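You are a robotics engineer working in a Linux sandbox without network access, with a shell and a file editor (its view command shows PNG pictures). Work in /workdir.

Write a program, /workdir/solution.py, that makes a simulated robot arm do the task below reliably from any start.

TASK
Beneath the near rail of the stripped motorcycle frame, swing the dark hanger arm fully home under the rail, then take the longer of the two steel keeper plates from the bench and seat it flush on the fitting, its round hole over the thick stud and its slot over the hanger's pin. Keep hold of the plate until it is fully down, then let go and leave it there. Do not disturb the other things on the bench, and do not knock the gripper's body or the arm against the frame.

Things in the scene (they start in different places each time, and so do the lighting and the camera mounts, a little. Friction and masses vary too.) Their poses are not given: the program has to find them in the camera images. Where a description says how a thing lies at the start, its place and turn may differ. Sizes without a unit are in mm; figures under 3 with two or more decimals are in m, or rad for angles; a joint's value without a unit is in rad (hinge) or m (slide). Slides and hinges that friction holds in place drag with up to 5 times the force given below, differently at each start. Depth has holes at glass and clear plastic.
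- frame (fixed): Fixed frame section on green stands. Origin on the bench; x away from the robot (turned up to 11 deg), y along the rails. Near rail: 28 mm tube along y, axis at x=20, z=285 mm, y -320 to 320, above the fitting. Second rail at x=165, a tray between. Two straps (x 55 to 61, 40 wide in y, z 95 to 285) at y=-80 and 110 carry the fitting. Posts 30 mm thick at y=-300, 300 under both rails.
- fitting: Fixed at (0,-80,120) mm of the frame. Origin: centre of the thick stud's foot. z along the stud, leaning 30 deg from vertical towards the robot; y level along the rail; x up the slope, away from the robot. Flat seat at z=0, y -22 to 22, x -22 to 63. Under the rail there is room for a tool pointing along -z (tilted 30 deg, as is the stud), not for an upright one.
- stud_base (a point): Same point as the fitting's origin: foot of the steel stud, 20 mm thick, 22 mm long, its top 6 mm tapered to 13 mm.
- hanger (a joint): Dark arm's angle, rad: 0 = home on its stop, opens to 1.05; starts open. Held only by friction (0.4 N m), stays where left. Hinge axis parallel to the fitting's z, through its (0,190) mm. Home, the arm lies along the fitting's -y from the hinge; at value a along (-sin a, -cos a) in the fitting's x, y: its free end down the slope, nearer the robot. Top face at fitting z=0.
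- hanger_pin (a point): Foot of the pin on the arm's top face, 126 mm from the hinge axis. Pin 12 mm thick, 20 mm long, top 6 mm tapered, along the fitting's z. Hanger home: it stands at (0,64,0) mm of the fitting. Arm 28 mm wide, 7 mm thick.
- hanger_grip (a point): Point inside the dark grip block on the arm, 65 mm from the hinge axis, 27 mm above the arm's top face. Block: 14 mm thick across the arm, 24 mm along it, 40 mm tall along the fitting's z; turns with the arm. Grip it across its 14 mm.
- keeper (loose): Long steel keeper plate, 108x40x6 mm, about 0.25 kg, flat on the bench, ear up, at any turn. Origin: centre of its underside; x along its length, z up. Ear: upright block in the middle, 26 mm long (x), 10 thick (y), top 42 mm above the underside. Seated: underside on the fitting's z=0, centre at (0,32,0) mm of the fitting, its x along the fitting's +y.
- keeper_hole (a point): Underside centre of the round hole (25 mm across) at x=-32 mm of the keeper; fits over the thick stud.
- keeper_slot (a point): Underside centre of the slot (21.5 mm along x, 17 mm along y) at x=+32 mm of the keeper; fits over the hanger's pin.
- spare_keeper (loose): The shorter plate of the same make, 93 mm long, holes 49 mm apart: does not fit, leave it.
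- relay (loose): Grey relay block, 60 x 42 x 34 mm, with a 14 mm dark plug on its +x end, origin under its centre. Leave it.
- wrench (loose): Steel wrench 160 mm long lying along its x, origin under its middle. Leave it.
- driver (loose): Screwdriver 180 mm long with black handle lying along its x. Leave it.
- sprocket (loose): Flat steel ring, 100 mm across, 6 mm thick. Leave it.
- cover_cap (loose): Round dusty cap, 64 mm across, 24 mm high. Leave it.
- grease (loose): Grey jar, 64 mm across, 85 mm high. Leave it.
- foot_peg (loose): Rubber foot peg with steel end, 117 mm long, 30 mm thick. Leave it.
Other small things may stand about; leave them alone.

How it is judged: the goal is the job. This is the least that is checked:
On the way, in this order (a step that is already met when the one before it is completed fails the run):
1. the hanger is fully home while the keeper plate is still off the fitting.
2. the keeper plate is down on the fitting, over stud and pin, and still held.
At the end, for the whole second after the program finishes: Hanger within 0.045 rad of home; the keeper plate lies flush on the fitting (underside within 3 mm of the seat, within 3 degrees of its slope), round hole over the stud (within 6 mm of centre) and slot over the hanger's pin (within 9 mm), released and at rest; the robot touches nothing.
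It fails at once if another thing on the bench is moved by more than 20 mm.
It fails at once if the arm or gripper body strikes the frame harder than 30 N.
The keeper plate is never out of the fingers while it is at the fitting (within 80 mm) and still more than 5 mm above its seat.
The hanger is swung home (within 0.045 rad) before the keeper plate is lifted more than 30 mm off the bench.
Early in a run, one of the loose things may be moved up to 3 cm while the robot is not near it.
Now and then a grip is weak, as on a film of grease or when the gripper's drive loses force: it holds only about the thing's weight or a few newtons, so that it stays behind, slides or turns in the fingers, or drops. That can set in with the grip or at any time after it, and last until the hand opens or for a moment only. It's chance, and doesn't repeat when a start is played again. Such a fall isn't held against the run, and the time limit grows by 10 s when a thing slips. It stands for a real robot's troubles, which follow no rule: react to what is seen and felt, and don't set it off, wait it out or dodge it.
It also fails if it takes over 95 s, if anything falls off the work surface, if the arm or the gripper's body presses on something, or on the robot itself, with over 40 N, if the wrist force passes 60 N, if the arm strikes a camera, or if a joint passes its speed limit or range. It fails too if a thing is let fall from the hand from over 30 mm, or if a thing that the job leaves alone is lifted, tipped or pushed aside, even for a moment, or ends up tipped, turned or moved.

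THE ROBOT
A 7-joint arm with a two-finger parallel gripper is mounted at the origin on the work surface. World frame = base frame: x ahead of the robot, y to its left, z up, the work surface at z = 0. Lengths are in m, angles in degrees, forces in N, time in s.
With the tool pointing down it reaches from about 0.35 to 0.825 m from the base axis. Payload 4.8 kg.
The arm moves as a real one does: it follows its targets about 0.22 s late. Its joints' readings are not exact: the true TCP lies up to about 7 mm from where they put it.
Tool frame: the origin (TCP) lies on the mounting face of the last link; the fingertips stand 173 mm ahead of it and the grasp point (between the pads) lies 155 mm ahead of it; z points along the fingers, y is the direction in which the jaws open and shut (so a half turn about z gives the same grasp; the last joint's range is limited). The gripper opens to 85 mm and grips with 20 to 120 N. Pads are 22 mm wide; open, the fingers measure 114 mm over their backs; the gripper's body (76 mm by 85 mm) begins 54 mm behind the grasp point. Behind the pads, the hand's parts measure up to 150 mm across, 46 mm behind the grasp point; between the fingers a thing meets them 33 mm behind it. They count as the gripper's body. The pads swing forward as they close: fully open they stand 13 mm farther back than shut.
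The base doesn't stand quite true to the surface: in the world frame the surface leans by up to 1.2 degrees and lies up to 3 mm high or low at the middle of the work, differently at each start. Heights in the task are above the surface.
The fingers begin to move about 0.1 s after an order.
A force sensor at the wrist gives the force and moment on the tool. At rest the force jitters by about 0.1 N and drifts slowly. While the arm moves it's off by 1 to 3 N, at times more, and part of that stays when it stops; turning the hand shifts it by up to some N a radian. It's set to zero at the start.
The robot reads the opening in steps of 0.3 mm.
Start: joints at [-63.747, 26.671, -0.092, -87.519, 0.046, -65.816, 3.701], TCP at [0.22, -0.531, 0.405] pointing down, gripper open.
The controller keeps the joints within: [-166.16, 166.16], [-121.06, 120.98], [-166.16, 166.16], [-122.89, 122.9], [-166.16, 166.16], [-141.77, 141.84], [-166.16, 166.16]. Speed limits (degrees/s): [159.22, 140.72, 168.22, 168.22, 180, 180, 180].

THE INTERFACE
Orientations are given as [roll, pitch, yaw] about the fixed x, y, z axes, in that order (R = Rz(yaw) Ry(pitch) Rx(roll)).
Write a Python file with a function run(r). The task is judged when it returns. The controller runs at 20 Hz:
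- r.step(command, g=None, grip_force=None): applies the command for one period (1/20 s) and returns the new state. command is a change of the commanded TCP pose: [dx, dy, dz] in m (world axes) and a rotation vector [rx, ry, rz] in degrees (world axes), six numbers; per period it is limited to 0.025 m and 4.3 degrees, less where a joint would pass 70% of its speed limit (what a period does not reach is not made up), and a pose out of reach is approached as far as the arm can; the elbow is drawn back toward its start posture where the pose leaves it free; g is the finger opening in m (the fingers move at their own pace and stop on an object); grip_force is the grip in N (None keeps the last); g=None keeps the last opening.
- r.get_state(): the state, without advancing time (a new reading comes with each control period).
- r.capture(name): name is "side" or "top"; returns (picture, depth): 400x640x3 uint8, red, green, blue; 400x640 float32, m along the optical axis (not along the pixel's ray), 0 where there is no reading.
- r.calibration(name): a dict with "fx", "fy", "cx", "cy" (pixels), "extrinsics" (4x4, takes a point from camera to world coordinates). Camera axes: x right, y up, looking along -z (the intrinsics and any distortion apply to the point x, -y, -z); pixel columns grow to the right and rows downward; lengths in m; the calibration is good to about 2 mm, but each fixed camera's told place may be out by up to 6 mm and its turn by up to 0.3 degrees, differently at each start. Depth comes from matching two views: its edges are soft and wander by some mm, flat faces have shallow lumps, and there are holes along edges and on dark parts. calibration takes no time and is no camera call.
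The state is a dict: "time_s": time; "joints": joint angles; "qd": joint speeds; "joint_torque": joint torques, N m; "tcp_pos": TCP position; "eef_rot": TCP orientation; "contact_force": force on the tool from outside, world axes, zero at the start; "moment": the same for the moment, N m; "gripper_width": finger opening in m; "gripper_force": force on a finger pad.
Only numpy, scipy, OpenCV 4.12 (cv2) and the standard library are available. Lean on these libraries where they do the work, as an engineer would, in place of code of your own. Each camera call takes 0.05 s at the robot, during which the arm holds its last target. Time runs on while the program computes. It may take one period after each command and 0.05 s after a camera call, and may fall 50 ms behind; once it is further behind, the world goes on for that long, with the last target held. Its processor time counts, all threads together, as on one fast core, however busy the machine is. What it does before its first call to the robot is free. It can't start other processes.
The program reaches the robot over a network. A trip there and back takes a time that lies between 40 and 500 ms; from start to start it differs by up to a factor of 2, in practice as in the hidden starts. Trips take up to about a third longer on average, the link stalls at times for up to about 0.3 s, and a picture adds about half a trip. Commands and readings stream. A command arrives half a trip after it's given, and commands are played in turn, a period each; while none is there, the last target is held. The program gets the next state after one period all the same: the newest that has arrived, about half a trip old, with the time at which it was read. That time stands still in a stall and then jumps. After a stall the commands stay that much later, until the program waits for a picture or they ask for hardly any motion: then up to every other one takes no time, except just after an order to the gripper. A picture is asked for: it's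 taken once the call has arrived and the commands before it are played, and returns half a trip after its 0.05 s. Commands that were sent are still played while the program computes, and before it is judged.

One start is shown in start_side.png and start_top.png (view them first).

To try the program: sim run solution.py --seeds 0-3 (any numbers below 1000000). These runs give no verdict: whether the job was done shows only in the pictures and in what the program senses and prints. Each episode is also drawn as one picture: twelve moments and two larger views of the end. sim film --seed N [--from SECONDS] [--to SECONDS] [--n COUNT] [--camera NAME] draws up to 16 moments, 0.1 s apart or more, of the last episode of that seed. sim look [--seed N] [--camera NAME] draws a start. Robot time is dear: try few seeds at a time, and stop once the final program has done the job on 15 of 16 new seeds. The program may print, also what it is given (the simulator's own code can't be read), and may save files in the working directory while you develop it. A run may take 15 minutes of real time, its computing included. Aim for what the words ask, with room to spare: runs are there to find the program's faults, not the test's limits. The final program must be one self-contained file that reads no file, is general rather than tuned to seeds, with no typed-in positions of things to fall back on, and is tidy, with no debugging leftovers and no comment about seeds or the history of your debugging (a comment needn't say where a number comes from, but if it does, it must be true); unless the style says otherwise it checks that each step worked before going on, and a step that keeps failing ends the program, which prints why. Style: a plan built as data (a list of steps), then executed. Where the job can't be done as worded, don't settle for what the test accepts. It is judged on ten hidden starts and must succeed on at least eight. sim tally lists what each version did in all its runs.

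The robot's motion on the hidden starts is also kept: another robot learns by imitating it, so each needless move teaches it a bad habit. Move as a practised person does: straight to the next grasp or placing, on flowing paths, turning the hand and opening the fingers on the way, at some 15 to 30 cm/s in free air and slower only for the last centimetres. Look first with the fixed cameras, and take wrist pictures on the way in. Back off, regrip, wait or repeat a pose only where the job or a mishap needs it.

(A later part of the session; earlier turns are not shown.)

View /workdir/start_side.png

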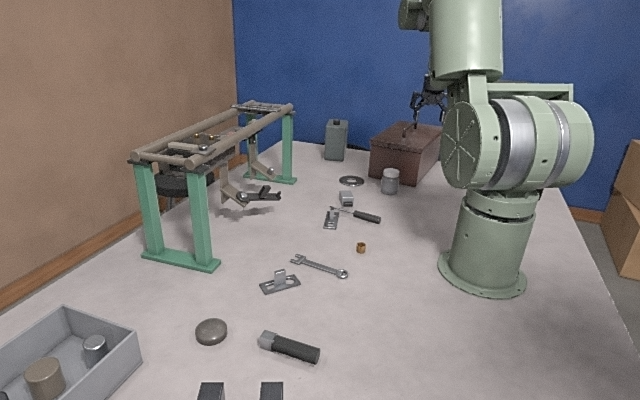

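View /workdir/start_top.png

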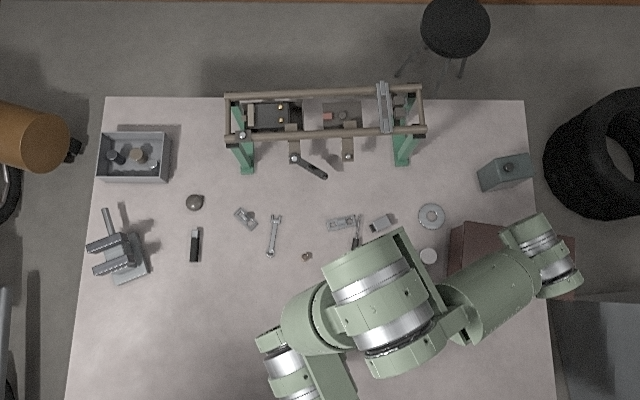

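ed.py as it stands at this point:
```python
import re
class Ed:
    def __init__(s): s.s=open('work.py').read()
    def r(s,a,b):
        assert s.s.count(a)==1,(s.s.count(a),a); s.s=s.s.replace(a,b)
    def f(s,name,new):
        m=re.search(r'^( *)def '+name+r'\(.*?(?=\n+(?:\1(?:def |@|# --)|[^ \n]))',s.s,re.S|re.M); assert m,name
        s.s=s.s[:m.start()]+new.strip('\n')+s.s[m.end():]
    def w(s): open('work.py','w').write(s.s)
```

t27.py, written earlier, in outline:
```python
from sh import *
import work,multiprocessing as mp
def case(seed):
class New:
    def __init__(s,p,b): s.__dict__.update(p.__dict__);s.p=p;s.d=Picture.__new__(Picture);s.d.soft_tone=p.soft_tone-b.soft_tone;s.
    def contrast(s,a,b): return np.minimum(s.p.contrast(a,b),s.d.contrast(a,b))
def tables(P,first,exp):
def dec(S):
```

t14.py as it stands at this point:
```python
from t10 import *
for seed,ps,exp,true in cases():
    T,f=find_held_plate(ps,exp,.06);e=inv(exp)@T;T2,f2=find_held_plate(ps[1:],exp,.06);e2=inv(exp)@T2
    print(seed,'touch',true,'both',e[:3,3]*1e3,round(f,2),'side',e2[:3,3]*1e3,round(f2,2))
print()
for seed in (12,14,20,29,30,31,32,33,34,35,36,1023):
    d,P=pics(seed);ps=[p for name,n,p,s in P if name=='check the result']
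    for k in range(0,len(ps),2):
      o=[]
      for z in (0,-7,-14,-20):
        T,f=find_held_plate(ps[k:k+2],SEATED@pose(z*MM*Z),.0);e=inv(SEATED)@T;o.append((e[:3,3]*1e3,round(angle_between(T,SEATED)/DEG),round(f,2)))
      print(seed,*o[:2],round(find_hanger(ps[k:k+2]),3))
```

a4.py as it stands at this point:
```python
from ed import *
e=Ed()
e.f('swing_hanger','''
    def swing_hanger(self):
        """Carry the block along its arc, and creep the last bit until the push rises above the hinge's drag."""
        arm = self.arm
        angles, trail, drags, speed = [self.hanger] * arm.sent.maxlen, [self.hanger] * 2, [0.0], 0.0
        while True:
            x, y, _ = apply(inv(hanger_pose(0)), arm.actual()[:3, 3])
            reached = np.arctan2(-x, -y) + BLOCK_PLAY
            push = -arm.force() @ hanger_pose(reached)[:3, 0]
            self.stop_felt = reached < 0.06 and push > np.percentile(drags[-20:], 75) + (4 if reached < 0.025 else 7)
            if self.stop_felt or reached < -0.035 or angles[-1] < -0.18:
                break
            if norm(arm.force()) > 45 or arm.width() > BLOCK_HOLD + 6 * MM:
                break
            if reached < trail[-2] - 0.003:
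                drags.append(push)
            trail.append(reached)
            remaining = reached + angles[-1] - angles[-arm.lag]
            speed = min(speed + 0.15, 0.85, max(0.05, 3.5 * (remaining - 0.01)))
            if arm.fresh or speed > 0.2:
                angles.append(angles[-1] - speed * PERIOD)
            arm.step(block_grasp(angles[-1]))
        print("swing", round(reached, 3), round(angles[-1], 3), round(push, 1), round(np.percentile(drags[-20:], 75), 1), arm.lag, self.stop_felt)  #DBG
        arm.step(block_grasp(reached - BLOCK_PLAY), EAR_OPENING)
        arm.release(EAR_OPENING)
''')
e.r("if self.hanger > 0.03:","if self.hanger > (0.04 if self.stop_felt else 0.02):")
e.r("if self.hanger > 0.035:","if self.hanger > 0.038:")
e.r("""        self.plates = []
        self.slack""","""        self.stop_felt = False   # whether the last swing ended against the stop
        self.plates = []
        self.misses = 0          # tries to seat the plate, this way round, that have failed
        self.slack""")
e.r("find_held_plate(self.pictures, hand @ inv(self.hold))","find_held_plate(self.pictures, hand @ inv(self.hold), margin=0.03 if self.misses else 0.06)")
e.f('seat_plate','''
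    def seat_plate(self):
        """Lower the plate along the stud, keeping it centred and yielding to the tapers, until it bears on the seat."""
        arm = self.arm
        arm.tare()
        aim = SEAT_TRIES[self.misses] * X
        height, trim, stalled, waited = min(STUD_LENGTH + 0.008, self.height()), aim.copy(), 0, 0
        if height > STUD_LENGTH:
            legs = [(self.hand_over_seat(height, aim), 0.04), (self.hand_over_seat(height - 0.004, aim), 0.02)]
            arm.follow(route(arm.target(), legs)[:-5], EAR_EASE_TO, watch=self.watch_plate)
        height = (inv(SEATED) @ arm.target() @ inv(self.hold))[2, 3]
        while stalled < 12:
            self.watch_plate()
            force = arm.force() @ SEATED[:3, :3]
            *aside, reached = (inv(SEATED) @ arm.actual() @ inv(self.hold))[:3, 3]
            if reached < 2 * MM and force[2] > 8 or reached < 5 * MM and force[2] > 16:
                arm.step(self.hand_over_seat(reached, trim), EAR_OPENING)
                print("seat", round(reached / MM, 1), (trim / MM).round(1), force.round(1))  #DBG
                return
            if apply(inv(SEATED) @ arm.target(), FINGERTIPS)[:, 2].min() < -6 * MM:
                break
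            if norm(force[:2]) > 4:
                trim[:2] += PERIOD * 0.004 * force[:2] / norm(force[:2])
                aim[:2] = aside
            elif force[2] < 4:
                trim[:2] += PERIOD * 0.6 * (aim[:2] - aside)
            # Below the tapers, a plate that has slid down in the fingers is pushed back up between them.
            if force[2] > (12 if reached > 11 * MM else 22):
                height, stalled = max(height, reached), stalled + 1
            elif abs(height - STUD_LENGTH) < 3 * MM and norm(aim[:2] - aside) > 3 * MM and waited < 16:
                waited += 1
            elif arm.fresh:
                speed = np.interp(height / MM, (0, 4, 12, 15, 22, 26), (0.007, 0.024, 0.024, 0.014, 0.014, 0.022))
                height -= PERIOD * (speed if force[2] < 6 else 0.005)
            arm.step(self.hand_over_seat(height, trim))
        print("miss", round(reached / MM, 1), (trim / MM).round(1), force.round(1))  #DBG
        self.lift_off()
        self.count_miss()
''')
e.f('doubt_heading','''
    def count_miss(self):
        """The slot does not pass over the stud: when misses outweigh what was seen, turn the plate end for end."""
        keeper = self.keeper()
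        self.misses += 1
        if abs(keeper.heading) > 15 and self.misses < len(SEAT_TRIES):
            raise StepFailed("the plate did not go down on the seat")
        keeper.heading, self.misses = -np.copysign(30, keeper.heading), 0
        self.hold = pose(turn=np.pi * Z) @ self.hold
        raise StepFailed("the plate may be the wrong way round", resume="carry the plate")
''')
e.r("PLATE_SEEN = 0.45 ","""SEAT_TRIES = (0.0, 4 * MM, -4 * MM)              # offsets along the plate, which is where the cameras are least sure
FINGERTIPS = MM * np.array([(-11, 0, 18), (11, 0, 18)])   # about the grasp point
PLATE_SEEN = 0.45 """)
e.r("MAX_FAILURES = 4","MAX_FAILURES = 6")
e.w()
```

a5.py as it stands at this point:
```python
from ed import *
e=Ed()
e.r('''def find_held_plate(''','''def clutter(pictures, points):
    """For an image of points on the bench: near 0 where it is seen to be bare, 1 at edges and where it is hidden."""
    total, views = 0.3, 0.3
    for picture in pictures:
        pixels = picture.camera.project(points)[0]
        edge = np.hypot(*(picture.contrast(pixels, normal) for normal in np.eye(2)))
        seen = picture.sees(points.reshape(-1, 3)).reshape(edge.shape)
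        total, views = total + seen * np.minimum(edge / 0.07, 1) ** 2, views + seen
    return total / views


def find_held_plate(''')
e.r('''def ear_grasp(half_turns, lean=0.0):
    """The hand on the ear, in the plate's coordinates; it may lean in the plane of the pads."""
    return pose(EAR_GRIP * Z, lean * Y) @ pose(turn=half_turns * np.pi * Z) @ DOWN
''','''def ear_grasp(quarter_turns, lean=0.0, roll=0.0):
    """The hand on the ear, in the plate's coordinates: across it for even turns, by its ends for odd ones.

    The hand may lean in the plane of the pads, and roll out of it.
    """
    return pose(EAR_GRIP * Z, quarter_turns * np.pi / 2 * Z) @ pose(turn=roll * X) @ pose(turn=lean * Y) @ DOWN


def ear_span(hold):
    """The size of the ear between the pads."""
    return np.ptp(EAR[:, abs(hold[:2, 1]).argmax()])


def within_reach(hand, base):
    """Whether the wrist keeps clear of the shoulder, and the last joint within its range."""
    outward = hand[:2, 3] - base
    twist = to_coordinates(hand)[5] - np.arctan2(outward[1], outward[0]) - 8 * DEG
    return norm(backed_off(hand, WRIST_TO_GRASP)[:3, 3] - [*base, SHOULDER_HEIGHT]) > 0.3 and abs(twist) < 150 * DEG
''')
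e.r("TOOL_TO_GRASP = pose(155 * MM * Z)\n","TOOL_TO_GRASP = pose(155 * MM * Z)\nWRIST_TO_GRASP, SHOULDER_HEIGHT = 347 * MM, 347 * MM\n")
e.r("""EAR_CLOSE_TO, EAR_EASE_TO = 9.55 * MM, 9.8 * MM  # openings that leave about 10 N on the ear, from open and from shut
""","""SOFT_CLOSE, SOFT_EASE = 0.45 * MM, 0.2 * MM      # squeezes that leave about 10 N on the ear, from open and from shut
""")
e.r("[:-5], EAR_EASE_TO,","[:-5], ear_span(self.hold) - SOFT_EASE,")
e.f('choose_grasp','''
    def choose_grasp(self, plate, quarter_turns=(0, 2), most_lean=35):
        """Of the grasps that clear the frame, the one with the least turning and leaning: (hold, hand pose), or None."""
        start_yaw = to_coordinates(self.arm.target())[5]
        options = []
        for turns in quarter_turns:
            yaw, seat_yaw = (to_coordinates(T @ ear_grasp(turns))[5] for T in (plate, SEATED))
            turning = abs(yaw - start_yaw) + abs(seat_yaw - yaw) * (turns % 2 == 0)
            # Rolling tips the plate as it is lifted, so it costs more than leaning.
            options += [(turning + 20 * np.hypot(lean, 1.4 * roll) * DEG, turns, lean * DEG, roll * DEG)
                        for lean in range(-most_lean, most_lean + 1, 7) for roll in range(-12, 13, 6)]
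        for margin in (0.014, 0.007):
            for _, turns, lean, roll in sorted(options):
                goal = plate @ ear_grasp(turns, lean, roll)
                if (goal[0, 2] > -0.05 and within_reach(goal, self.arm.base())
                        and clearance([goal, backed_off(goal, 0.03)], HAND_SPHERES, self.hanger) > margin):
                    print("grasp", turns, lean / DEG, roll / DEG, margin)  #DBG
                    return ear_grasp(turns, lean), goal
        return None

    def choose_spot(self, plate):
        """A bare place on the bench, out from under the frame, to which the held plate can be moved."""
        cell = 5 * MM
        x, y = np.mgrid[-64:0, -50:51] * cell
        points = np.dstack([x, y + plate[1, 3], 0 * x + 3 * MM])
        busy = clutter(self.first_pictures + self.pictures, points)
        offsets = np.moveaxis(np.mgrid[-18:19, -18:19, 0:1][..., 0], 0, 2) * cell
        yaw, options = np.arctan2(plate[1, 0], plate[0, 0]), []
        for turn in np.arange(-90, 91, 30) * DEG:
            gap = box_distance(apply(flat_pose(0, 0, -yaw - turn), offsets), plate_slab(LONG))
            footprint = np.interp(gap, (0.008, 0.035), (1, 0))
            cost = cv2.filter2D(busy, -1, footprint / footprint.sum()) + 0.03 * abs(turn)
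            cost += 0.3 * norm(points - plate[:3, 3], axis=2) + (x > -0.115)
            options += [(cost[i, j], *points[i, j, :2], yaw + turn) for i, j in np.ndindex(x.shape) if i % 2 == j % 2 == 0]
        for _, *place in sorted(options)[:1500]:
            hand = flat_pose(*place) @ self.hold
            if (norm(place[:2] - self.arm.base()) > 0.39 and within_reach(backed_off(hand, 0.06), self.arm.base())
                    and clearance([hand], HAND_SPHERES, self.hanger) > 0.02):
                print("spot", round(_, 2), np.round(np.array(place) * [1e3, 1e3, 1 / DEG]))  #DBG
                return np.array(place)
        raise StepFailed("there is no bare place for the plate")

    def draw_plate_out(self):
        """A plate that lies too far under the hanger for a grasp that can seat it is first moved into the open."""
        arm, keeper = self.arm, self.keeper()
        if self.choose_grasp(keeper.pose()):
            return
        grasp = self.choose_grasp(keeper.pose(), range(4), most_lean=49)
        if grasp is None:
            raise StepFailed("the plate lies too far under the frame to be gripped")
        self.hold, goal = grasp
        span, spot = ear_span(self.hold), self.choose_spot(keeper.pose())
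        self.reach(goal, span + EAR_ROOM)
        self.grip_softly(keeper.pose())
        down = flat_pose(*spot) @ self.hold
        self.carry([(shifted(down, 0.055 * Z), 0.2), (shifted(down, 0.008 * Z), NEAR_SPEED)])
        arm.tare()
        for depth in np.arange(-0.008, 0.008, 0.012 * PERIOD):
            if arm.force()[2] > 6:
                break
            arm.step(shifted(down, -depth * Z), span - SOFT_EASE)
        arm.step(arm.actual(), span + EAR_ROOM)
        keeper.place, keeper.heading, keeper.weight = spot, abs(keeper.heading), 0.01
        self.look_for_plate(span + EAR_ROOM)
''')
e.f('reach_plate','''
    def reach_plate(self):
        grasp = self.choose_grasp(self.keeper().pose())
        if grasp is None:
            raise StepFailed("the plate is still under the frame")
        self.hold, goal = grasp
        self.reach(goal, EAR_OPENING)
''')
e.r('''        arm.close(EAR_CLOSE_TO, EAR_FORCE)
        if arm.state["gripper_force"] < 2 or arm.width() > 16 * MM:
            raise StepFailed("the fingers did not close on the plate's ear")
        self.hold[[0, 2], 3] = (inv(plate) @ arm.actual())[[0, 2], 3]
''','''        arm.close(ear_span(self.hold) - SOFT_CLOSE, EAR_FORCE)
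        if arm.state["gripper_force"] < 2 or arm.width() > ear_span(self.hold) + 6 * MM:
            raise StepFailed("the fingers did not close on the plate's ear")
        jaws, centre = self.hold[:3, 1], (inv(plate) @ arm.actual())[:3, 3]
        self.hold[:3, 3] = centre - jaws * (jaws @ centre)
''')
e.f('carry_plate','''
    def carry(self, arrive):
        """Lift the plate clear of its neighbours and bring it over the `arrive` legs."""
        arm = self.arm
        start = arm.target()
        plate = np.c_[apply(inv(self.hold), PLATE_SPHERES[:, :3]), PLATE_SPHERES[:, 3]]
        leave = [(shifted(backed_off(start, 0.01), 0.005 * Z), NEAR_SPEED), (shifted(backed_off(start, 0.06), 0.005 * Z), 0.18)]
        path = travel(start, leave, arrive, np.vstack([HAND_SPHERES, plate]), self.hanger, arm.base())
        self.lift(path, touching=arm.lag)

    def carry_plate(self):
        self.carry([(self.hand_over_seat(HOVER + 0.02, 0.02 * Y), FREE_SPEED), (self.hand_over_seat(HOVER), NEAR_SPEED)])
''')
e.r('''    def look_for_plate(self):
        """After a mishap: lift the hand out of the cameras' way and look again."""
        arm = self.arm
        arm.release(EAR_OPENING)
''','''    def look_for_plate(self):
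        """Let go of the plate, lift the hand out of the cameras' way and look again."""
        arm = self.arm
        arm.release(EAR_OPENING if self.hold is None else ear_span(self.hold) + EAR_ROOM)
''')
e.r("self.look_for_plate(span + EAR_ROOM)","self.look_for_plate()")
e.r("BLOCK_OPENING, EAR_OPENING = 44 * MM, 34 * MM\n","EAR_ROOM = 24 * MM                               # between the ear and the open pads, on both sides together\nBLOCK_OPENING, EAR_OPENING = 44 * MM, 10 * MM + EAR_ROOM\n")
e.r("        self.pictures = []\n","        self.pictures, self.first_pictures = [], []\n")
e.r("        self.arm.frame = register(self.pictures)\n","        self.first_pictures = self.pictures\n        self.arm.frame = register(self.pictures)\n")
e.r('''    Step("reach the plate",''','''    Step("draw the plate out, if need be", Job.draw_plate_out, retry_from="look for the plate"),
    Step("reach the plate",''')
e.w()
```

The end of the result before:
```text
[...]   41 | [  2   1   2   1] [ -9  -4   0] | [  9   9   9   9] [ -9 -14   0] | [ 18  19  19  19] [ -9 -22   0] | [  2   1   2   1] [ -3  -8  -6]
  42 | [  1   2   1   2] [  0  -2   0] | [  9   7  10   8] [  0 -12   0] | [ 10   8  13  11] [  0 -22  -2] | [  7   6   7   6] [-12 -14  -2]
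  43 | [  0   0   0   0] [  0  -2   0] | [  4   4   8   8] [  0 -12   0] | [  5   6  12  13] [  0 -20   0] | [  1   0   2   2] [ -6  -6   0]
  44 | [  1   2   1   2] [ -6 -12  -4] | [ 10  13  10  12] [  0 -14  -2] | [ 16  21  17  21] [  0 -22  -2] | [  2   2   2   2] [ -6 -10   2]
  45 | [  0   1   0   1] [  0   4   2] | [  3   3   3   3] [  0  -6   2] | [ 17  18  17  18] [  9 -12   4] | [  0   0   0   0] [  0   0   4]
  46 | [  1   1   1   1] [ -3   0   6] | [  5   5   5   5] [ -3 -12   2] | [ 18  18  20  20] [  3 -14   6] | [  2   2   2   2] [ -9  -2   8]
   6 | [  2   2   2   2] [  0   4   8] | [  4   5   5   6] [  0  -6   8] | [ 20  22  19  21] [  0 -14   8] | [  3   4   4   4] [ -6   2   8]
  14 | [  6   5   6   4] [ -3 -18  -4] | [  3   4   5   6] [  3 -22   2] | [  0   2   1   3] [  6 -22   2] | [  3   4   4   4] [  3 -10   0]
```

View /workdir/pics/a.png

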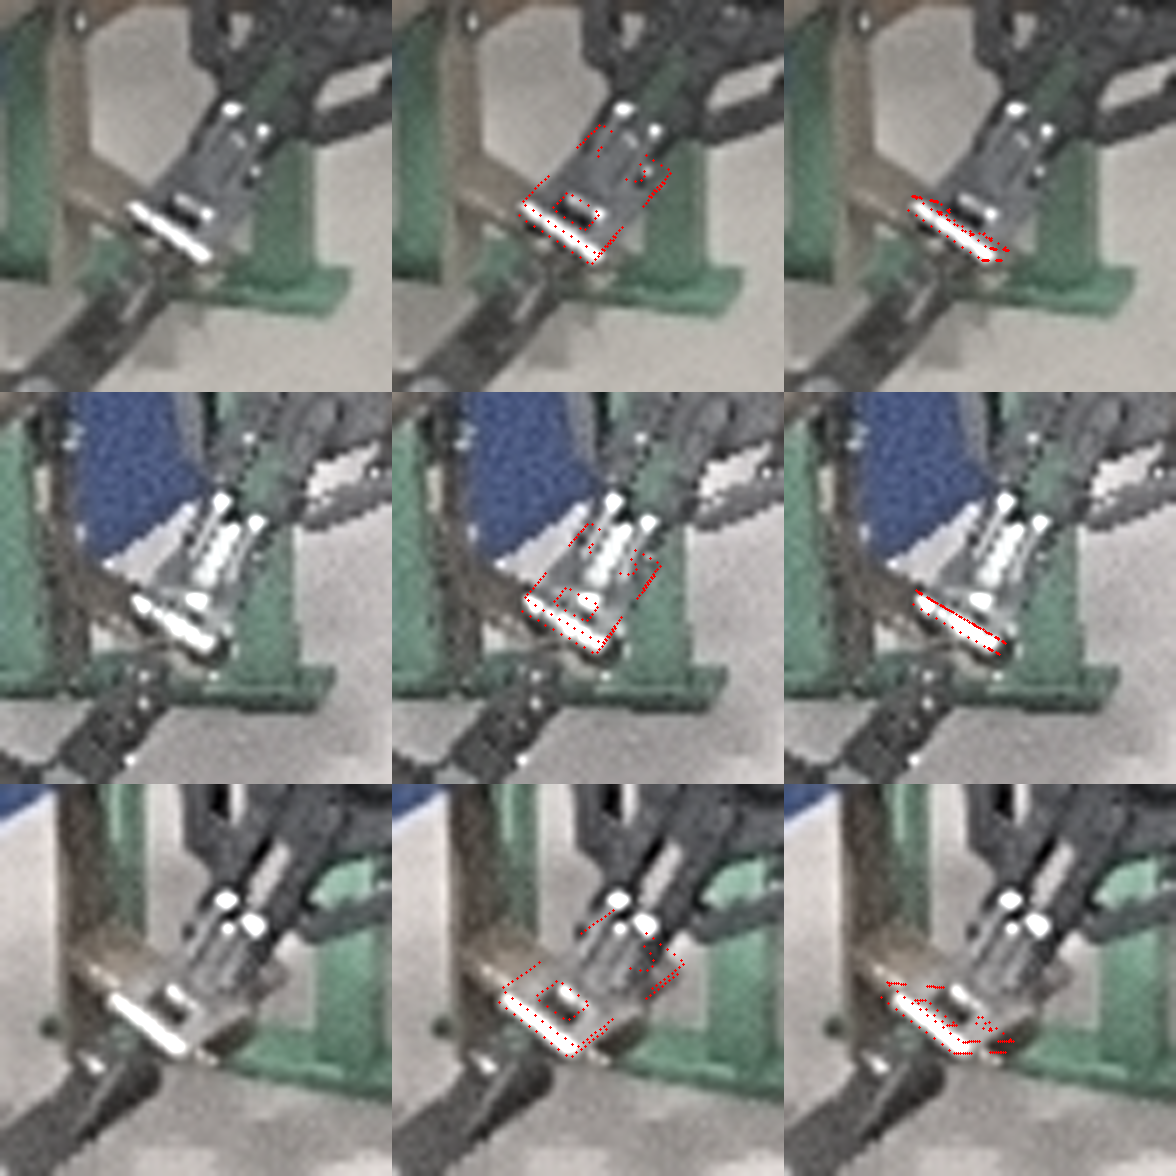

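```bash
cd /workdir && cat > a8.py <<'F'
from ed import *
e=Ed()
e.f('find_held_plate','''
def seen_through(pictures, points):
    """The share of the points (along the last axis but one) behind which the cameras see something else."""
    through, count = 0, 10
    for picture in pictures:
        pixels, depth = picture.camera.project(points.reshape(len(points), -1, 3))
        beyond = (picture.sample(picture.depth, pixels, cv2.INTER_NEAREST) - depth).reshape(points.shape[:-1])
        through, count = through + (beyond > 0.05).sum(-1), count + (beyond > -0.035).sum(-1)
    return through / count


def find_held_plate(pictures, expected):
    """The pose of the plate in the fingers, and the share of its edges that were found.

    It is taken to be level and at the expected height unless it has clearly slid or turned between the pads.
    Larger turns are not tried: seen edge on, the outline would fit any bright line.
    """
    def in_pads(x, z, pitch):
        return expected @ pose((x, 0, z + EAR_GRIP), pitch * Y) @ pose(-EAR_GRIP * Z)

    pitches = np.arange(-12, 13, 3) * DEG
    slides = np.mgrid[-6:7, 0:1, -11:3].reshape(3, -1).T * 2 * MM
    moves = slides @ expected[:3, :3].T
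    outlines = [plate_end_edges(p.camera.eye(expected)) for p in pictures]
    sets = [np.array([apply(in_pads(0, 0, pitch), edges) for pitch in pitches]) for edges in outlines]
    ends = MM * np.array([(side * x, y, 3) for side in (-1, 1) for x in range(26, 51, 8) for y in range(-16, 17, 8)])
    ends = np.array([apply(in_pads(0, 0, pitch), ends) + moves[:, None] for pitch in pitches])
    scores = outline_scores(pictures, sets, moves, 0.035) - 0.3 * seen_through(pictures, ends)
    scores -= 0.02 * ((slides[:, 0] / (7 * MM)) ** 2 + (pitches[:, None] / (10 * DEG)) ** 2)
    unslipped = slides[:, 2] == 0
    level = scores[len(pitches) // 2, unslipped]
    if scores.max() > level.max() + 0.065:
        i, j = np.unravel_index(scores.argmax(), scores.shape)
        coarse = in_pads(slides[j, 0], slides[j, 2], pitches[i] * (abs(pitches[i]) > 4 * DEG))
    else:
        coarse = in_pads(np.average(slides[unslipped, 0], weights=np.exp(level / 0.02)), 0, 0)
    spread = [0.7 * MM, 0.7 * MM, 0.4 * MM, 0.3 * DEG, 0.25 * DEG, 0.3 * DEG]
    x, found = fit_edges(list(zip(pictures, outlines)), lambda x: coarse @ pose(x[:3], x[3:]), spread, (1.5, 1.0))
    return coarse @ pose(x[:3], x[3:]), found.max()
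''')
e.r('''        aim = SEAT_TRIES[self.misses] * X
        height, trim, stalled, waited = min(STUD_LENGTH + 0.008, self.height()), aim.copy(), 0, 0
        if height > STUD_LENGTH:
            legs = [(self.hand_over_seat(height, aim), 0.04), (self.hand_over_seat(height - 0.004, aim), 0.02)]
            arm.follow(route(arm.target(), legs)[:-5], EAR_EASE_TO, watch=self.watch_plate)
        height = (inv(SEATED) @ arm.target() @ inv(self.hold))[2, 3]
'''.replace('EAR_EASE_TO','ear_span(self.hold) - SOFT_EASE'),'''        if self.height() > STUD_LENGTH:
            height, offset = min(STUD_LENGTH + 0.008, self.height()), SEAT_TRIES[self.misses] * X
            legs = [(self.hand_over_seat(height, offset), 0.04), (self.hand_over_seat(height - 0.004, offset), 0.02)]
            arm.follow(route(arm.target(), legs)[:-5], ear_span(self.hold) - SOFT_EASE, watch=self.watch_plate)
        x, y, height = (inv(SEATED) @ arm.target() @ inv(self.hold))[:3, 3]
        aim, trim, stalled, waited = np.array([x, y]), np.array([x, y, 0]), 0, 0
''')
e.r("                aim[:2] = aside\n","                aim = np.array(aside)\n")
e.r("(aim[:2] - aside)\n","(aim - aside)\n")
e.r("norm(aim[:2] - aside)","norm(aim - aside)")
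e.r("(0.007, 0.024,","(0.006, 0.024,")
e.w()
F
python3 a8.py; cat > t29.py <<'F'
from t27 import *
for seed in SEEDS:
    P,first,exp,true=case(seed);o=[]
    for e in (exp,exp@pose(.016*Z)):
        T,f=find_held_plate(P,e);d=inv(exp)@T;o+=[d[:3,3]*1e3,round(angle_between(T,exp)/DEG),round(f,2)]
    print(seed,true,*o)
F
OMP_NUM_THREADS=1 python3 t29.py
```

```text
12 [2.7 2.  2.1] [4.1 1.2 0.9] 1 0.75 [4.  1.4 0.4] 1 0.73
20 [ 5.9  0.5 -0.3] [ 5.5  0.4 -0.7] 0 0.79 [ 5.6  0.5 -5.8] 0 0.79
29 [ 3.3 -0.3 -0.1] [ 1.9  0.3 -0.1] 0 0.65 [ 1.9  0.3 -0.1] 0 0.65
30 [ 1.7  0.9 -0.5] [ 2.4  0.4 -0.5] 1 0.86 [ 2.2  0.5 -0.6] 1 0.84
31 [ 4.3 -1.4  1.5] [ 3.7 -1.7 -0.1] 0 0.76 [ 4.2 -1.4  1.8] 1 0.78
32 [-2.2  1.4 -3. ] [-2.9  1.4 -2.9] 0 0.8 [-2.   1.4 -6.1] 1 0.82
33 [-0.7  1.3  0.1] [-0.8  2.3  0.3] 1 0.75 [-0.7  1.8 -1.7] 1 0.66
34 [1.4 0.3 1.3] [ 1.5 -0.7  0.1] 0 0.68 [ 1.5 -0.6  0.1] 0 0.67
35 [2.4 1.2 0.8] [ 1.4  0.8 -0. ] 0 0.75 [ 2.   0.7 16. ] 0 0.64
36 [5.5 2.6 2.8] [5.4 1.1 3.4] 1 0.94 [5.5 1.  3.9] 1 0.94
37 [nan nan nan] [0.6 0.1 0.1] 1 0.49 [-2.6 -1.8  6.2] 13 0.63
1023 [8.6 2.3 1.1] [9.  0.4 0.1] 1 0.8 [8.9 0.4 0.1] 1 0.82
40 [0.  0.2 0.5] [0.2 0.4 0.3] 0 0.79 [0.4 0.4 1.3] 1 0.82
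41 [-1.   0.7  1.7] [-1.1  0.7  2.3] 0 0.92 [-1.3  0.7  2.7] 0 0.93
42 [ 0.7 -0.5 -0. ] [ 0.4  0.5 -1.4] 0 0.84 [ 0.2  0.4 -1.9] 0 0.83
43 [-0.6 -2.8 -0.6] [1.3 0.4 0.1] 0 0.62 [-2.   0.4 -2. ] 0 0.62
44 [nan nan nan] [0.  0.4 1.2] 0 0.64 [ 2.1  0.3 -4.1] 1 0.78
45 [nan nan nan] [-4.6 -0.4 -0. ] 0 0.7 [-5.5 -0.6  2.8] 6 0.69
46 [-1.2 -0.8  1.5] [-1.  -1.2 -0. ] 1 0.79 [ 1.9 -1.   2. ] 2 0.73
6 [ 0.7 -1.6  0. ] [ 0.5 -1.3  1.5] 1 0.74 [ 0.1 -1.3  2.2] 1 0.79
14 [nan nan nan] [  2.1   0.3 -10. ] 0 0.76 [ 4.5 -0.3 16.1] 0 0.65
```

```bash
cd /workdir && grep -v '#DBG' work.py > solution.py; python3 -m pyflakes solution.py 2>&1 | head; awk 'length>125' solution.py; python3 - <<'F'
import re
s=open('/workdir/solution.py').read()
for n in set(re.findall(r'def (\w+)|^([A-Z_, ]+) =',s,re.M)):
    for w in re.findall(r'\w+',n[0]+n[1]):
        if len(re.findall(r'\b'+w+r'\b',s))<2: print('unused',w)
F
sed -n '/^# -.* the job/,$p' solution.py
```

```text
        leave = [(shifted(backed_off(start, 0.01), 0.005 * Z), NEAR_SPEED), (shifted(backed_off(start, 0.06), 0.005 * Z), 0.18)]
unused run
# ---------------------------------------------------------------- the job

BLOCK_GRIP, EAR_GRIP = 31 * MM, 31 * MM          # heights of the grasp point on the block and on the ear
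EAR_ROOM = 24 * MM                               # between the ear and the open pads, on both sides together
BLOCK_OPENING, EAR_OPENING = 44 * MM, 10 * MM + EAR_ROOM
# The arm is stiff, so the pads must be able to slip before the wrist is overloaded: the block is held
# snugly by the fingers' position, without a squeeze, and the plate with the lightest grip.
BLOCK_HOLD, BLOCK_FORCE, EAR_FORCE = 16.5 * MM, 80, 20
BLOCK_PLAY = 0.015                               # the angle by which the block trails the hand that pushes it
SOFT_CLOSE, SOFT_EASE = 0.45 * MM, 0.2 * MM      # squeezes that leave about 10 N on the ear, from open and from shut
STUD_LENGTH = 22 * MM
HOVER = STUD_LENGTH + 16 * MM                    # height over the seat at which the held plate is looked at
SEAT_TRIES = (0.0, 4 * MM, -4 * MM)              # offsets along the plate, which is where the cameras are least sure
FINGERTIPS = MM * np.array([(-11, 0, 18), (11, 0, 18)])   # about the grasp point
PLATE_SEEN = 0.45                                # share of a plate's edges that must be found


def block_grasp(angle):
    """The hand on the grip block.

    It leans a little towards the hinge, which keeps the wrist away from the arm's base, and is
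    skewed so that the pushing pad bears on the block's outer end, where the leverage is best.
    """
    skewed = hanger_pose(angle) @ pose((0, -GRIP_RADIUS - 3 * MM, BLOCK_GRIP), 1.5 * DEG * Z)
    return skewed @ pose(turn=-12 * DEG * X) @ pose(turn=90 * DEG * Z) @ DOWN


def ear_grasp(quarter_turns, lean=0.0, roll=0.0):
    """The hand on the ear, in the plate's coordinates: across it for even turns, by its ends for odd ones.

    The hand may lean in the plane of the pads, and roll out of it.
    """
    return pose(EAR_GRIP * Z, quarter_turns * np.pi / 2 * Z) @ pose(turn=roll * X) @ pose(turn=lean * Y) @ DOWN


def ear_span(hold):
    """The size of the ear between the pads."""
    return np.ptp(EAR[:, abs(hold[:2, 1]).argmax()])


def is_leaning(hand):
    return -hand[2, 2] < np.cos(20 * DEG)


def within_reach(hand, base):
    """Whether the wrist keeps clear of the shoulder, and the last joint within its range.

    With the wrist drawn in, the elbow swings aside, which uses up some of that range.
    """
    wrist = backed_off(hand, WRIST_TO_GRASP)[:3, 3] - [*base, SHOULDER_HEIGHT]
    twist = to_coordinates(hand)[5] - np.arctan2(wrist[1], wrist[0])
    most = 115 * DEG if norm(wrist) < 0.4 or is_leaning(hand) else 140 * DEG
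    return norm(wrist) > 0.3 and -158 * DEG < twist < most


class Job:
    def __init__(self, robot):
        self.robot = robot
        self.cameras = {name: Camera(robot.calibration(name)) for name in ("top", "side")}
        self.arm = None
        self.pictures, self.first_pictures = [], []
        self.link_error = 6 * MM     # to be expected between the cameras and the arm's readings
        self.hanger = None       # the hanger's angle
        self.stop_felt = False   # whether the last swing ended against the stop
        self.plates = []
        self.unreached = None    # the way round of a grasp that the arm did not get to
        self.misses = 0          # tries to seat the plate, this way round, that have failed
        self.slack = 0           # periods for which the pads have felt nothing
        self.hold = None         # the hand's pose in the held plate's coordinates

    # -- looking

    def look(self, count=1):
        """Take pictures with both cameras; returns them with the tool's pose at the time of each."""
        views = []
        for name, camera in self.cameras.items():
            captures = [self.robot.capture(name) for _ in range(count)]
            self.arm.state = self.robot.get_state()
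            views.append((Picture(camera, captures), self.arm.actual() @ inv(TOOL_TO_GRASP)))
        self.pictures = [picture for picture, _ in views]
        return views

    def look_at_hand(self):
        """Take pictures and, if the hand shows in them, correct the link between the frame and the arm's readings."""
        offset = find_hand(self.look(), self.link_error)
        if offset is not None:
            self.arm.frame = self.arm.frame @ pose(-offset)
            self.link_error = 2.5 * MM

    def update_plates(self):
        """Find the plates again, since they may have moved, and carry over what was learnt of them before."""
        search = self.pictures, self.arm.frame, self.hanger
        known = [plate.place[:2] for plate in self.plates if plate.long > 40]
        plates = (find_plates(*search, around=known[0]) if known else []) or find_plates(*search)
        for old in self.plates:
            same = [plate for plate in plates if norm(plate.place[:2] - old.place[:2]) < 0.045]
            hidden = not any(p.sees(np.array([[*old.place[:2], 0.025]]), 0.04)[0] for p in self.pictures)
            if same:
                same[0].add(old)
            elif old.long < 0 or (hidden and old.weight > 0):
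                plates.append(old)
        self.plates = plates

    def keeper(self):
        keeper = max(self.plates, key=lambda plate: plate.long, default=None)
        spare_seen = any(plate.long < -30 for plate in self.plates if plate is not keeper)
        if keeper is None or keeper.long < (-15 if spare_seen else 10):
            raise StepFailed("the long plate is not seen lying on the bench", resume="look for the plate")
        return keeper

    # -- steps

    def survey(self):
        self.arm = Arm(self.robot)
        for name, camera in self.cameras.items():
            camera.place = Camera(self.robot.calibration(name)).place
        self.look(2)
        self.first_pictures = self.pictures
        self.arm.frame = register(self.pictures)
        self.hanger = find_hanger(self.pictures)
        self.update_plates()

    def leaving(self):
        """The first leg of a path: straight back, if the hand is in among the frame."""
        start = self.arm.target()
        return [(backed_off(start, 0.05), 0.16)] if clearance([start], HAND_SPHERES, self.hanger) < 0.012 else []

    def reach(self, goal, opening, careful=False):
        """Bring the open fingers around something, coming in along the tool's axis."""
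        arm = self.arm
        if norm(arm.target()[:3, 3] - goal[:3, 3]) < 0.009:
            path = route(arm.target(), [(goal, 0.05)])
        else:
            arrive = [(backed_off(goal, 0.07), FREE_SPEED), (backed_off(goal, 0.028), 0.16), (goal, NEAR_SPEED)]
            path = travel(arm.target(), self.leaving(), arrive, HAND_SPHERES, self.hanger, arm.base(), careful)
        arm.tare()
        arm.follow(path, opening)
        arm.settle(3 * MM)

    def reach_hanger(self):
        self.reach(block_grasp(self.hanger), BLOCK_OPENING)

    def look_for_hanger(self):
        """After a mishap: let go of the hanger and see where it stands."""
        self.arm.release(BLOCK_OPENING)
        self.look_at_hand()
        self.hanger = find_hanger(self.pictures)

    def grip_hanger(self):
        arm = self.arm
        self.look_at_hand()
        arm.tare()
        path = route(arm.target(), [(block_grasp(self.hanger), 0.05)])
        arm.follow(path[:2])
        width = arm.close(BLOCK_HOLD, BLOCK_FORCE, path[2:])
        if width > BLOCK_HOLD + 3 * MM:
            raise StepFailed("the fingers did not close on the grip block")

    def swing_hanger(self):
        """Carry the block along its arc, and creep the last bit until the push rises above the hinge's drag."""
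        arm = self.arm
        angles, trail, drags, speed = [self.hanger] * arm.sent.maxlen, [self.hanger] * 2, [0.0], 0.0
        while True:
            x, y, _ = apply(inv(hanger_pose(0)), arm.actual()[:3, 3])
            reached = np.arctan2(-x, -y) + BLOCK_PLAY
            push = -arm.force() @ hanger_pose(reached)[:3, 0]
            self.stop_felt = reached < 0.06 and push > np.percentile(drags[-20:], 75) + (4 if reached < 0.025 else 7)
            if self.stop_felt or reached < -0.035 or angles[-1] < -0.18:
                break
            if norm(arm.force()) > 45 or arm.width() > BLOCK_HOLD + 6 * MM:
                break
            if reached < trail[-2] - 0.003:
                drags.append(push)
            trail.append(reached)
            remaining = reached + angles[-1] - angles[-arm.lag]
            speed = min(speed + 0.15, 0.85, max(0.05, 3.5 * (remaining - 0.01)))
            if arm.fresh or speed > 0.2:
                angles.append(angles[-1] - speed * PERIOD)
            arm.step(block_grasp(angles[-1]))
        arm.step(block_grasp(reached - BLOCK_PLAY), EAR_OPENING)
        arm.release(EAR_OPENING)

    def check_hanger(self):
        self.look_at_hand()
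        self.hanger = find_hanger(self.pictures)
        if self.hanger > (0.04 if self.stop_felt else 0.02):
            raise StepFailed("the hanger is not home", resume="reach the hanger")
        self.hanger = 0.0
        self.update_plates()

    def look_for_plate(self):
        """Let go of the plate, lift the hand out of the cameras' way and look again."""
        arm = self.arm
        arm.release(EAR_OPENING if self.hold is None else ear_span(self.hold) + EAR_ROOM)
        start = arm.target()
        if start[2, 3] < 0.1 or clearance([start], HAND_SPHERES, self.hanger) < 0.02:
            arm.follow(route(start, [(backed_off(start, 0.07), 0.18)]), touching=12)
        elif not any(plate.long > 0 for plate in self.plates):
            arm.follow(route(start, [(shifted(start, (-0.04, 0, 0.04)), 0.18)]))
        self.look(2)
        self.update_plates()
        self.keeper()

    def choose_grasp(self, plate, quarter_turns=(0, 2), most_lean=35):
        """Of the grasps that clear the frame, the least awkward: (quarter turns, hold, hand pose), or None."""
        start_yaw = to_coordinates(self.arm.target())[5]
        options = []
        for turns in quarter_turns:
            yaw, seat_yaw = (to_coordinates(T @ ear_grasp(turns))[5] for T in (plate, SEATED))
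            effort = abs(yaw - start_yaw) + 20 * (turns == self.unreached)
            if turns % 2 == 0:
                effort += abs(seat_yaw - yaw) + 5 * (not within_reach(SEATED @ ear_grasp(turns), self.arm.base()))
            # Rolling tips the plate as it is lifted, so it costs more than leaning.
            options += [(effort + 20 * np.hypot(lean, 1.4 * roll) * DEG, turns, lean * DEG, roll * DEG)
                        for lean in range(-most_lean, most_lean + 1, 7) for roll in range(-12, 13, 6)]
        for margin in (0.014, 0.007):
            for _, turns, lean, roll in sorted(options):
                goal = plate @ ear_grasp(turns, lean, roll)
                if (goal[0, 2] > -0.05 and within_reach(goal, self.arm.base())
                        and clearance([goal, backed_off(goal, 0.03)], HAND_SPHERES, self.hanger) > margin):
                    return turns, ear_grasp(turns, lean), goal
        return None

    def choose_spot(self, plate, hold):
        """A bare place on the bench, out from under the frame, to which the plate can be moved."""
        cell = 5 * MM
        x, y = np.mgrid[-64:0, -50:51] * cell
        points = np.dstack([x, y + plate[1, 3], 0 * x + 3 * MM])
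        busy = clutter(self.first_pictures + self.pictures, points)
        offsets = np.moveaxis(np.mgrid[-18:19, -18:19, 0:1][..., 0], 0, 2) * cell
        yaw, options = np.arctan2(plate[1, 0], plate[0, 0]), []
        for turn in np.arange(-90, 91, 30) * DEG:
            gap = box_distance(apply(flat_pose(0, 0, -yaw - turn), offsets), plate_slab(LONG))
            footprint = np.interp(gap, (0.008, 0.035), (1, 0))
            cost = cv2.filter2D(busy, -1, footprint / footprint.sum()) + 0.03 * abs(turn)
            cost += 0.3 * norm(points - plate[:3, 3], axis=2) + (x > -0.115)
            options += [(cost[i, j], *points[i, j, :2], yaw + turn) for i, j in np.ndindex(x.shape) if i % 2 == j % 2 == 0]
        for _, *place in sorted(options)[:1500]:
            hand = flat_pose(*place) @ hold
            if (norm(place[:2] - self.arm.base()) > 0.39 and within_reach(backed_off(hand, 0.06), self.arm.base())
                    and clearance([hand], HAND_SPHERES, self.hanger) > 0.02):
                return np.array(place)
        raise StepFailed("there is no bare place for the plate")

    def reach_ear(self, quarter_turns, hold, goal):
        self.unreached, self.hold = quarter_turns, hold
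        self.reach(goal, ear_span(hold) + EAR_ROOM, careful=is_leaning(goal))
        self.unreached = None

    def draw_plate_out(self):
        """A plate that lies too far under the hanger for a grasp that can seat it is first moved into the open."""
        arm, keeper = self.arm, self.keeper()
        if self.choose_grasp(keeper.pose()):
            return
        grasp = self.choose_grasp(keeper.pose(), range(4), most_lean=49)
        if grasp is None:
            raise StepFailed("the plate lies too far under the frame to be gripped")
        spot = self.choose_spot(keeper.pose(), grasp[1])
        self.reach_ear(*grasp)
        span = ear_span(self.hold)
        self.grip_softly(keeper.pose())
        down = flat_pose(*spot) @ self.hold
        self.carry([(shifted(down, 0.055 * Z), 0.2), (shifted(down, 0.008 * Z), NEAR_SPEED)])
        arm.tare()
        for depth in np.arange(-0.008, 0.008, 0.012 * PERIOD):
            if arm.force()[2] > 6:
                break
            arm.step(shifted(down, -depth * Z), span - SOFT_EASE)
        arm.step(arm.actual(), span + EAR_ROOM)
        keeper.place, keeper.heading, keeper.weight = spot, abs(keeper.heading), 0.01
        self.look_for_plate()

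    def reach_plate(self):
        grasp = self.choose_grasp(self.keeper().pose())
        if grasp is None:
            raise StepFailed("the plate is still under the frame")
        self.reach_ear(*grasp)

    def grip_softly(self, plate):
        """Close on the ear with the arm at rest, so that the plate is not pressed on what it lies on."""
        arm = self.arm
        arm.step(shifted(arm.target(), (arm.actual()[2, 3] - arm.target()[2, 3] + 0.5 * MM) * Z))
        arm.close(ear_span(self.hold) - SOFT_CLOSE, EAR_FORCE)
        if arm.state["gripper_force"] < 2 or arm.width() > ear_span(self.hold) + 6 * MM:
            raise StepFailed("the fingers did not close on the plate's ear")
        jaws, centre = self.hold[:3, 1], (inv(plate) @ arm.actual())[:3, 3]
        self.hold[:3, 3] = centre - jaws * (jaws @ centre)

    def grip_plate(self):
        self.grip_softly(self.keeper().pose())

    def watch_plate(self):
        """Fail if the fingers have become empty, and expect the plate below where they last held it."""
        self.slack = self.slack + 1 if self.arm.state["gripper_force"] < 0.3 else 0
        if self.arm.width() > 6 * MM and self.slack < 8:
            return
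        T, keeper = self.arm.actual() @ inv(self.hold), self.keeper()
        keeper.place = np.array([T[0, 3], T[1, 3], np.arctan2(T[1, 0], T[0, 0])])
        keeper.heading, keeper.weight, self.slack = min(abs(keeper.heading), 20), 0.0, 0
        at_fitting = norm(T[:3, 3] - SEATED[:3, 3]) < 0.07
        raise StepFailed("the plate slipped out of the fingers",
                         resume="regrip at the fitting" if at_fitting else "look for the plate")

    def hand_over_seat(self, height, offset=(0, 0, 0)):
        return SEATED @ pose(height * Z + offset) @ self.hold

    def lift(self, path, touching):
        """Follow a path with the plate, tightening the grip once it is off what it lay on."""
        self.arm.follow(path[:8], touching=8)
        self.arm.follow(path[8:], 0.0, watch=self.watch_plate, touching=touching)
        self.arm.settle(3 * MM, self.watch_plate)

    def carry(self, arrive):
        """Lift the plate clear of its neighbours and bring it over the `arrive` legs."""
        arm = self.arm
        start = arm.target()
        plate = np.c_[apply(inv(self.hold), PLATE_SPHERES[:, :3]), PLATE_SPHERES[:, 3]]
        leave = [(shifted(backed_off(start, 0.01), 0.005 * Z), NEAR_SPEED), (shifted(backed_off(start, 0.06), 0.005 * Z), 0.18)]
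        path = travel(start, leave, arrive, np.vstack([HAND_SPHERES, plate]), self.hanger, arm.base(), is_leaning(start))
        self.lift(path, touching=arm.lag)

    def carry_plate(self):
        self.carry([(self.hand_over_seat(HOVER + 0.02, 0.02 * Y), FREE_SPEED), (self.hand_over_seat(HOVER), NEAR_SPEED)])

    def height(self):
        """Of the held plate over its seat."""
        return (inv(SEATED) @ self.arm.actual() @ inv(self.hold))[2, 3]

    def measure_hold(self):
        """See how the plate sits in the fingers; if it is hidden, it is taken to sit as before."""
        self.look_at_hand()
        self.watch_plate()
        hand = self.arm.actual()
        plate, found = find_held_plate(self.pictures, hand @ inv(self.hold))
        if found >= PLATE_SEEN:
            self.hold = inv(plate) @ hand

    def aim_plate(self):
        """Small offsets are taken out on the way down; a plate that has slid or turned is levelled first."""
        arm = self.arm
        if self.height() < 5 * MM:
            return
        for _ in range(2):
            self.measure_hold()
            start, goal = arm.target(), self.hand_over_seat(HOVER)
            if norm(goal[:3, 3] - start[:3, 3]) < 0.009 and angle_between(start, goal) < 5 * DEG:
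                return
            arm.follow(route(start, [(goal, 0.06)], turn_speed=25 * DEG), watch=self.watch_plate)
            arm.settle(watch=self.watch_plate)

    def seat_plate(self):
        """Lower the plate along the stud, keeping it centred and yielding to the tapers, until it bears on the seat."""
        arm = self.arm
        arm.tare()
        if self.height() > STUD_LENGTH:
            height, offset = min(STUD_LENGTH + 0.008, self.height()), SEAT_TRIES[self.misses] * X
            legs = [(self.hand_over_seat(height, offset), 0.04), (self.hand_over_seat(height - 0.004, offset), 0.02)]
            arm.follow(route(arm.target(), legs)[:-5], ear_span(self.hold) - SOFT_EASE, watch=self.watch_plate)
        x, y, height = (inv(SEATED) @ arm.target() @ inv(self.hold))[:3, 3]
        aim, trim, stalled, waited = np.array([x, y]), np.array([x, y, 0]), 0, 0
        while stalled < 12:
            self.watch_plate()
            force = arm.force() @ SEATED[:3, :3]
            *aside, reached = (inv(SEATED) @ arm.actual() @ inv(self.hold))[:3, 3]
            if reached < 2 * MM and force[2] > 8 or reached < 5 * MM and force[2] > 16:
                arm.step(self.hand_over_seat(reached, trim), EAR_OPENING)
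                return
            if apply(inv(SEATED) @ arm.target(), FINGERTIPS)[:, 2].min() < -6 * MM:
                break
            if norm(force[:2]) > 4:
                trim[:2] += PERIOD * 0.004 * force[:2] / norm(force[:2])
                aim = np.array(aside)
            elif force[2] < 4:
                trim[:2] += PERIOD * 0.6 * (aim - aside)
            # Below the tapers, a plate that has slid down in the fingers is pushed back up between them.
            if force[2] > (12 if reached > 11 * MM else 22):
                height, stalled = max(height, reached), stalled + 1
            elif abs(height - STUD_LENGTH) < 3 * MM and norm(aim - aside) > 3 * MM and waited < 16:
                waited += 1
            elif arm.fresh:
                speed = np.interp(height / MM, (0, 4, 12, 15, 22, 26), (0.006, 0.024, 0.024, 0.014, 0.014, 0.022))
                height -= PERIOD * (speed if force[2] < 6 else 0.005)
            arm.step(self.hand_over_seat(height, trim))
        self.lift_off()
        self.count_miss()

    def count_miss(self):
        """The slot does not pass over the stud: when misses outweigh what was seen, turn the plate end for end."""
        keeper = self.keeper()
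        self.misses += 1
        if abs(keeper.heading) > 15 and self.misses < len(SEAT_TRIES):
            raise StepFailed("the plate did not go down on the seat")
        keeper.heading, self.misses = -np.copysign(30, keeper.heading), 0
        self.hold = pose(turn=np.pi * Z) @ self.hold
        raise StepFailed("the plate may be the wrong way round", resume="carry the plate")

    def lift_off(self):
        start = self.arm.target()
        path = route(start, [(shifted(start, (HOVER - self.height()) * FITTING[:3, 2]), 0.06)])
        self.lift(path, touching=len(path))

    def regrip_plate(self):
        """After a mishap: take the plate by its ear where it has come to lie on the fitting."""
        arm = self.arm
        arm.release(EAR_OPENING)
        arm.settle(3 * MM)
        self.look_at_hand()
        plate = find_resting_plate(self.pictures)
        if plate is None:
            raise StepFailed("the plate is not on the fitting")
        self.hold[:3, 3] = EAR_GRIP * Z
        goal = plate @ self.hold
        arm.tare()
        arm.follow(route(arm.target(), [(backed_off(goal, 0.018), NEAR_SPEED), (goal, 0.02)]))
        arm.settle()
        self.grip_softly(plate)
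        if plate is not RESTING:
            self.lift_off()

    def rehome_hanger(self):
        """After a mishap: the plate is seated, but it has pushed the hanger off its stop."""
        self.reach_hanger()
        self.grip_hanger()
        self.swing_hanger()

    def let_go(self):
        arm = self.arm
        arm.release(EAR_OPENING)
        start = arm.target()
        arm.tare()
        arm.follow(route(start, [(backed_off(start, 0.04), 0.14), (shifted(backed_off(start, 0.07), -0.015 * X), 0.2)]))

    def check_result(self):
        self.look()
        if find_resting_plate(self.pictures) is not RESTING:
            raise StepFailed("the plate does not lie flush on the fitting", resume="regrip at the fitting")
        self.hanger = find_hanger(self.pictures)
        if self.hanger > 0.038:
            raise StepFailed("the hanger has come off its stop", resume="bring the hanger back")


@dataclass(frozen=True)
class Step:
    name: str
    action: object
    retry_from: str = None       # the step to go back to when this one fails; by default, itself
    mishap_only: bool = False    # skipped unless another step goes back to it


PLAN = [
    Step("survey the bench", Job.survey),
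    Step("look for the hanger", Job.look_for_hanger, mishap_only=True),
    Step("reach the hanger", Job.reach_hanger, retry_from="look for the hanger"),
    Step("grip the hanger", Job.grip_hanger, retry_from="look for the hanger"),
    Step("swing the hanger home", Job.swing_hanger, retry_from="look for the hanger"),
    Step("check the hanger", Job.check_hanger),
    Step("look for the plate", Job.look_for_plate, mishap_only=True),
    Step("draw the plate out, if need be", Job.draw_plate_out, retry_from="look for the plate"),
    Step("reach the plate", Job.reach_plate, retry_from="look for the plate"),
    Step("grip the plate", Job.grip_plate, retry_from="look for the plate"),
    Step("carry the plate", Job.carry_plate),
    Step("regrip at the fitting", Job.regrip_plate, retry_from="look for the plate", mishap_only=True),
    Step("aim the plate", Job.aim_plate),
    Step("seat the plate", Job.seat_plate, retry_from="aim the plate"),
    Step("bring the hanger back", Job.rehome_hanger, mishap_only=True),
    Step("let go", Job.let_go),
    Step("check the result", Job.check_result),
]
MAX_FAILURES = 6


def run(r):
    job = Job(r)
    names = [step.name for step in PLAN]
    failures = dict.fromkeys(names, 0)
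    index = 0
    while index < len(PLAN):
        step = PLAN[index]
        try:
            step.action(job)
        except StepFailed as failure:
            failures[step.name] += 1
            print(f"{step.name}: {failure}")
            if failures[step.name] >= MAX_FAILURES:
                print(f"Stopping: '{step.name}' keeps failing.")
                return
            index = names.index(failure.resume or step.retry_from or step.name)
        else:
            index += 1
            while index < len(PLAN) and PLAN[index].mishap_only:
                index += 1
    print("The hanger is home and the plate is seated.")
```

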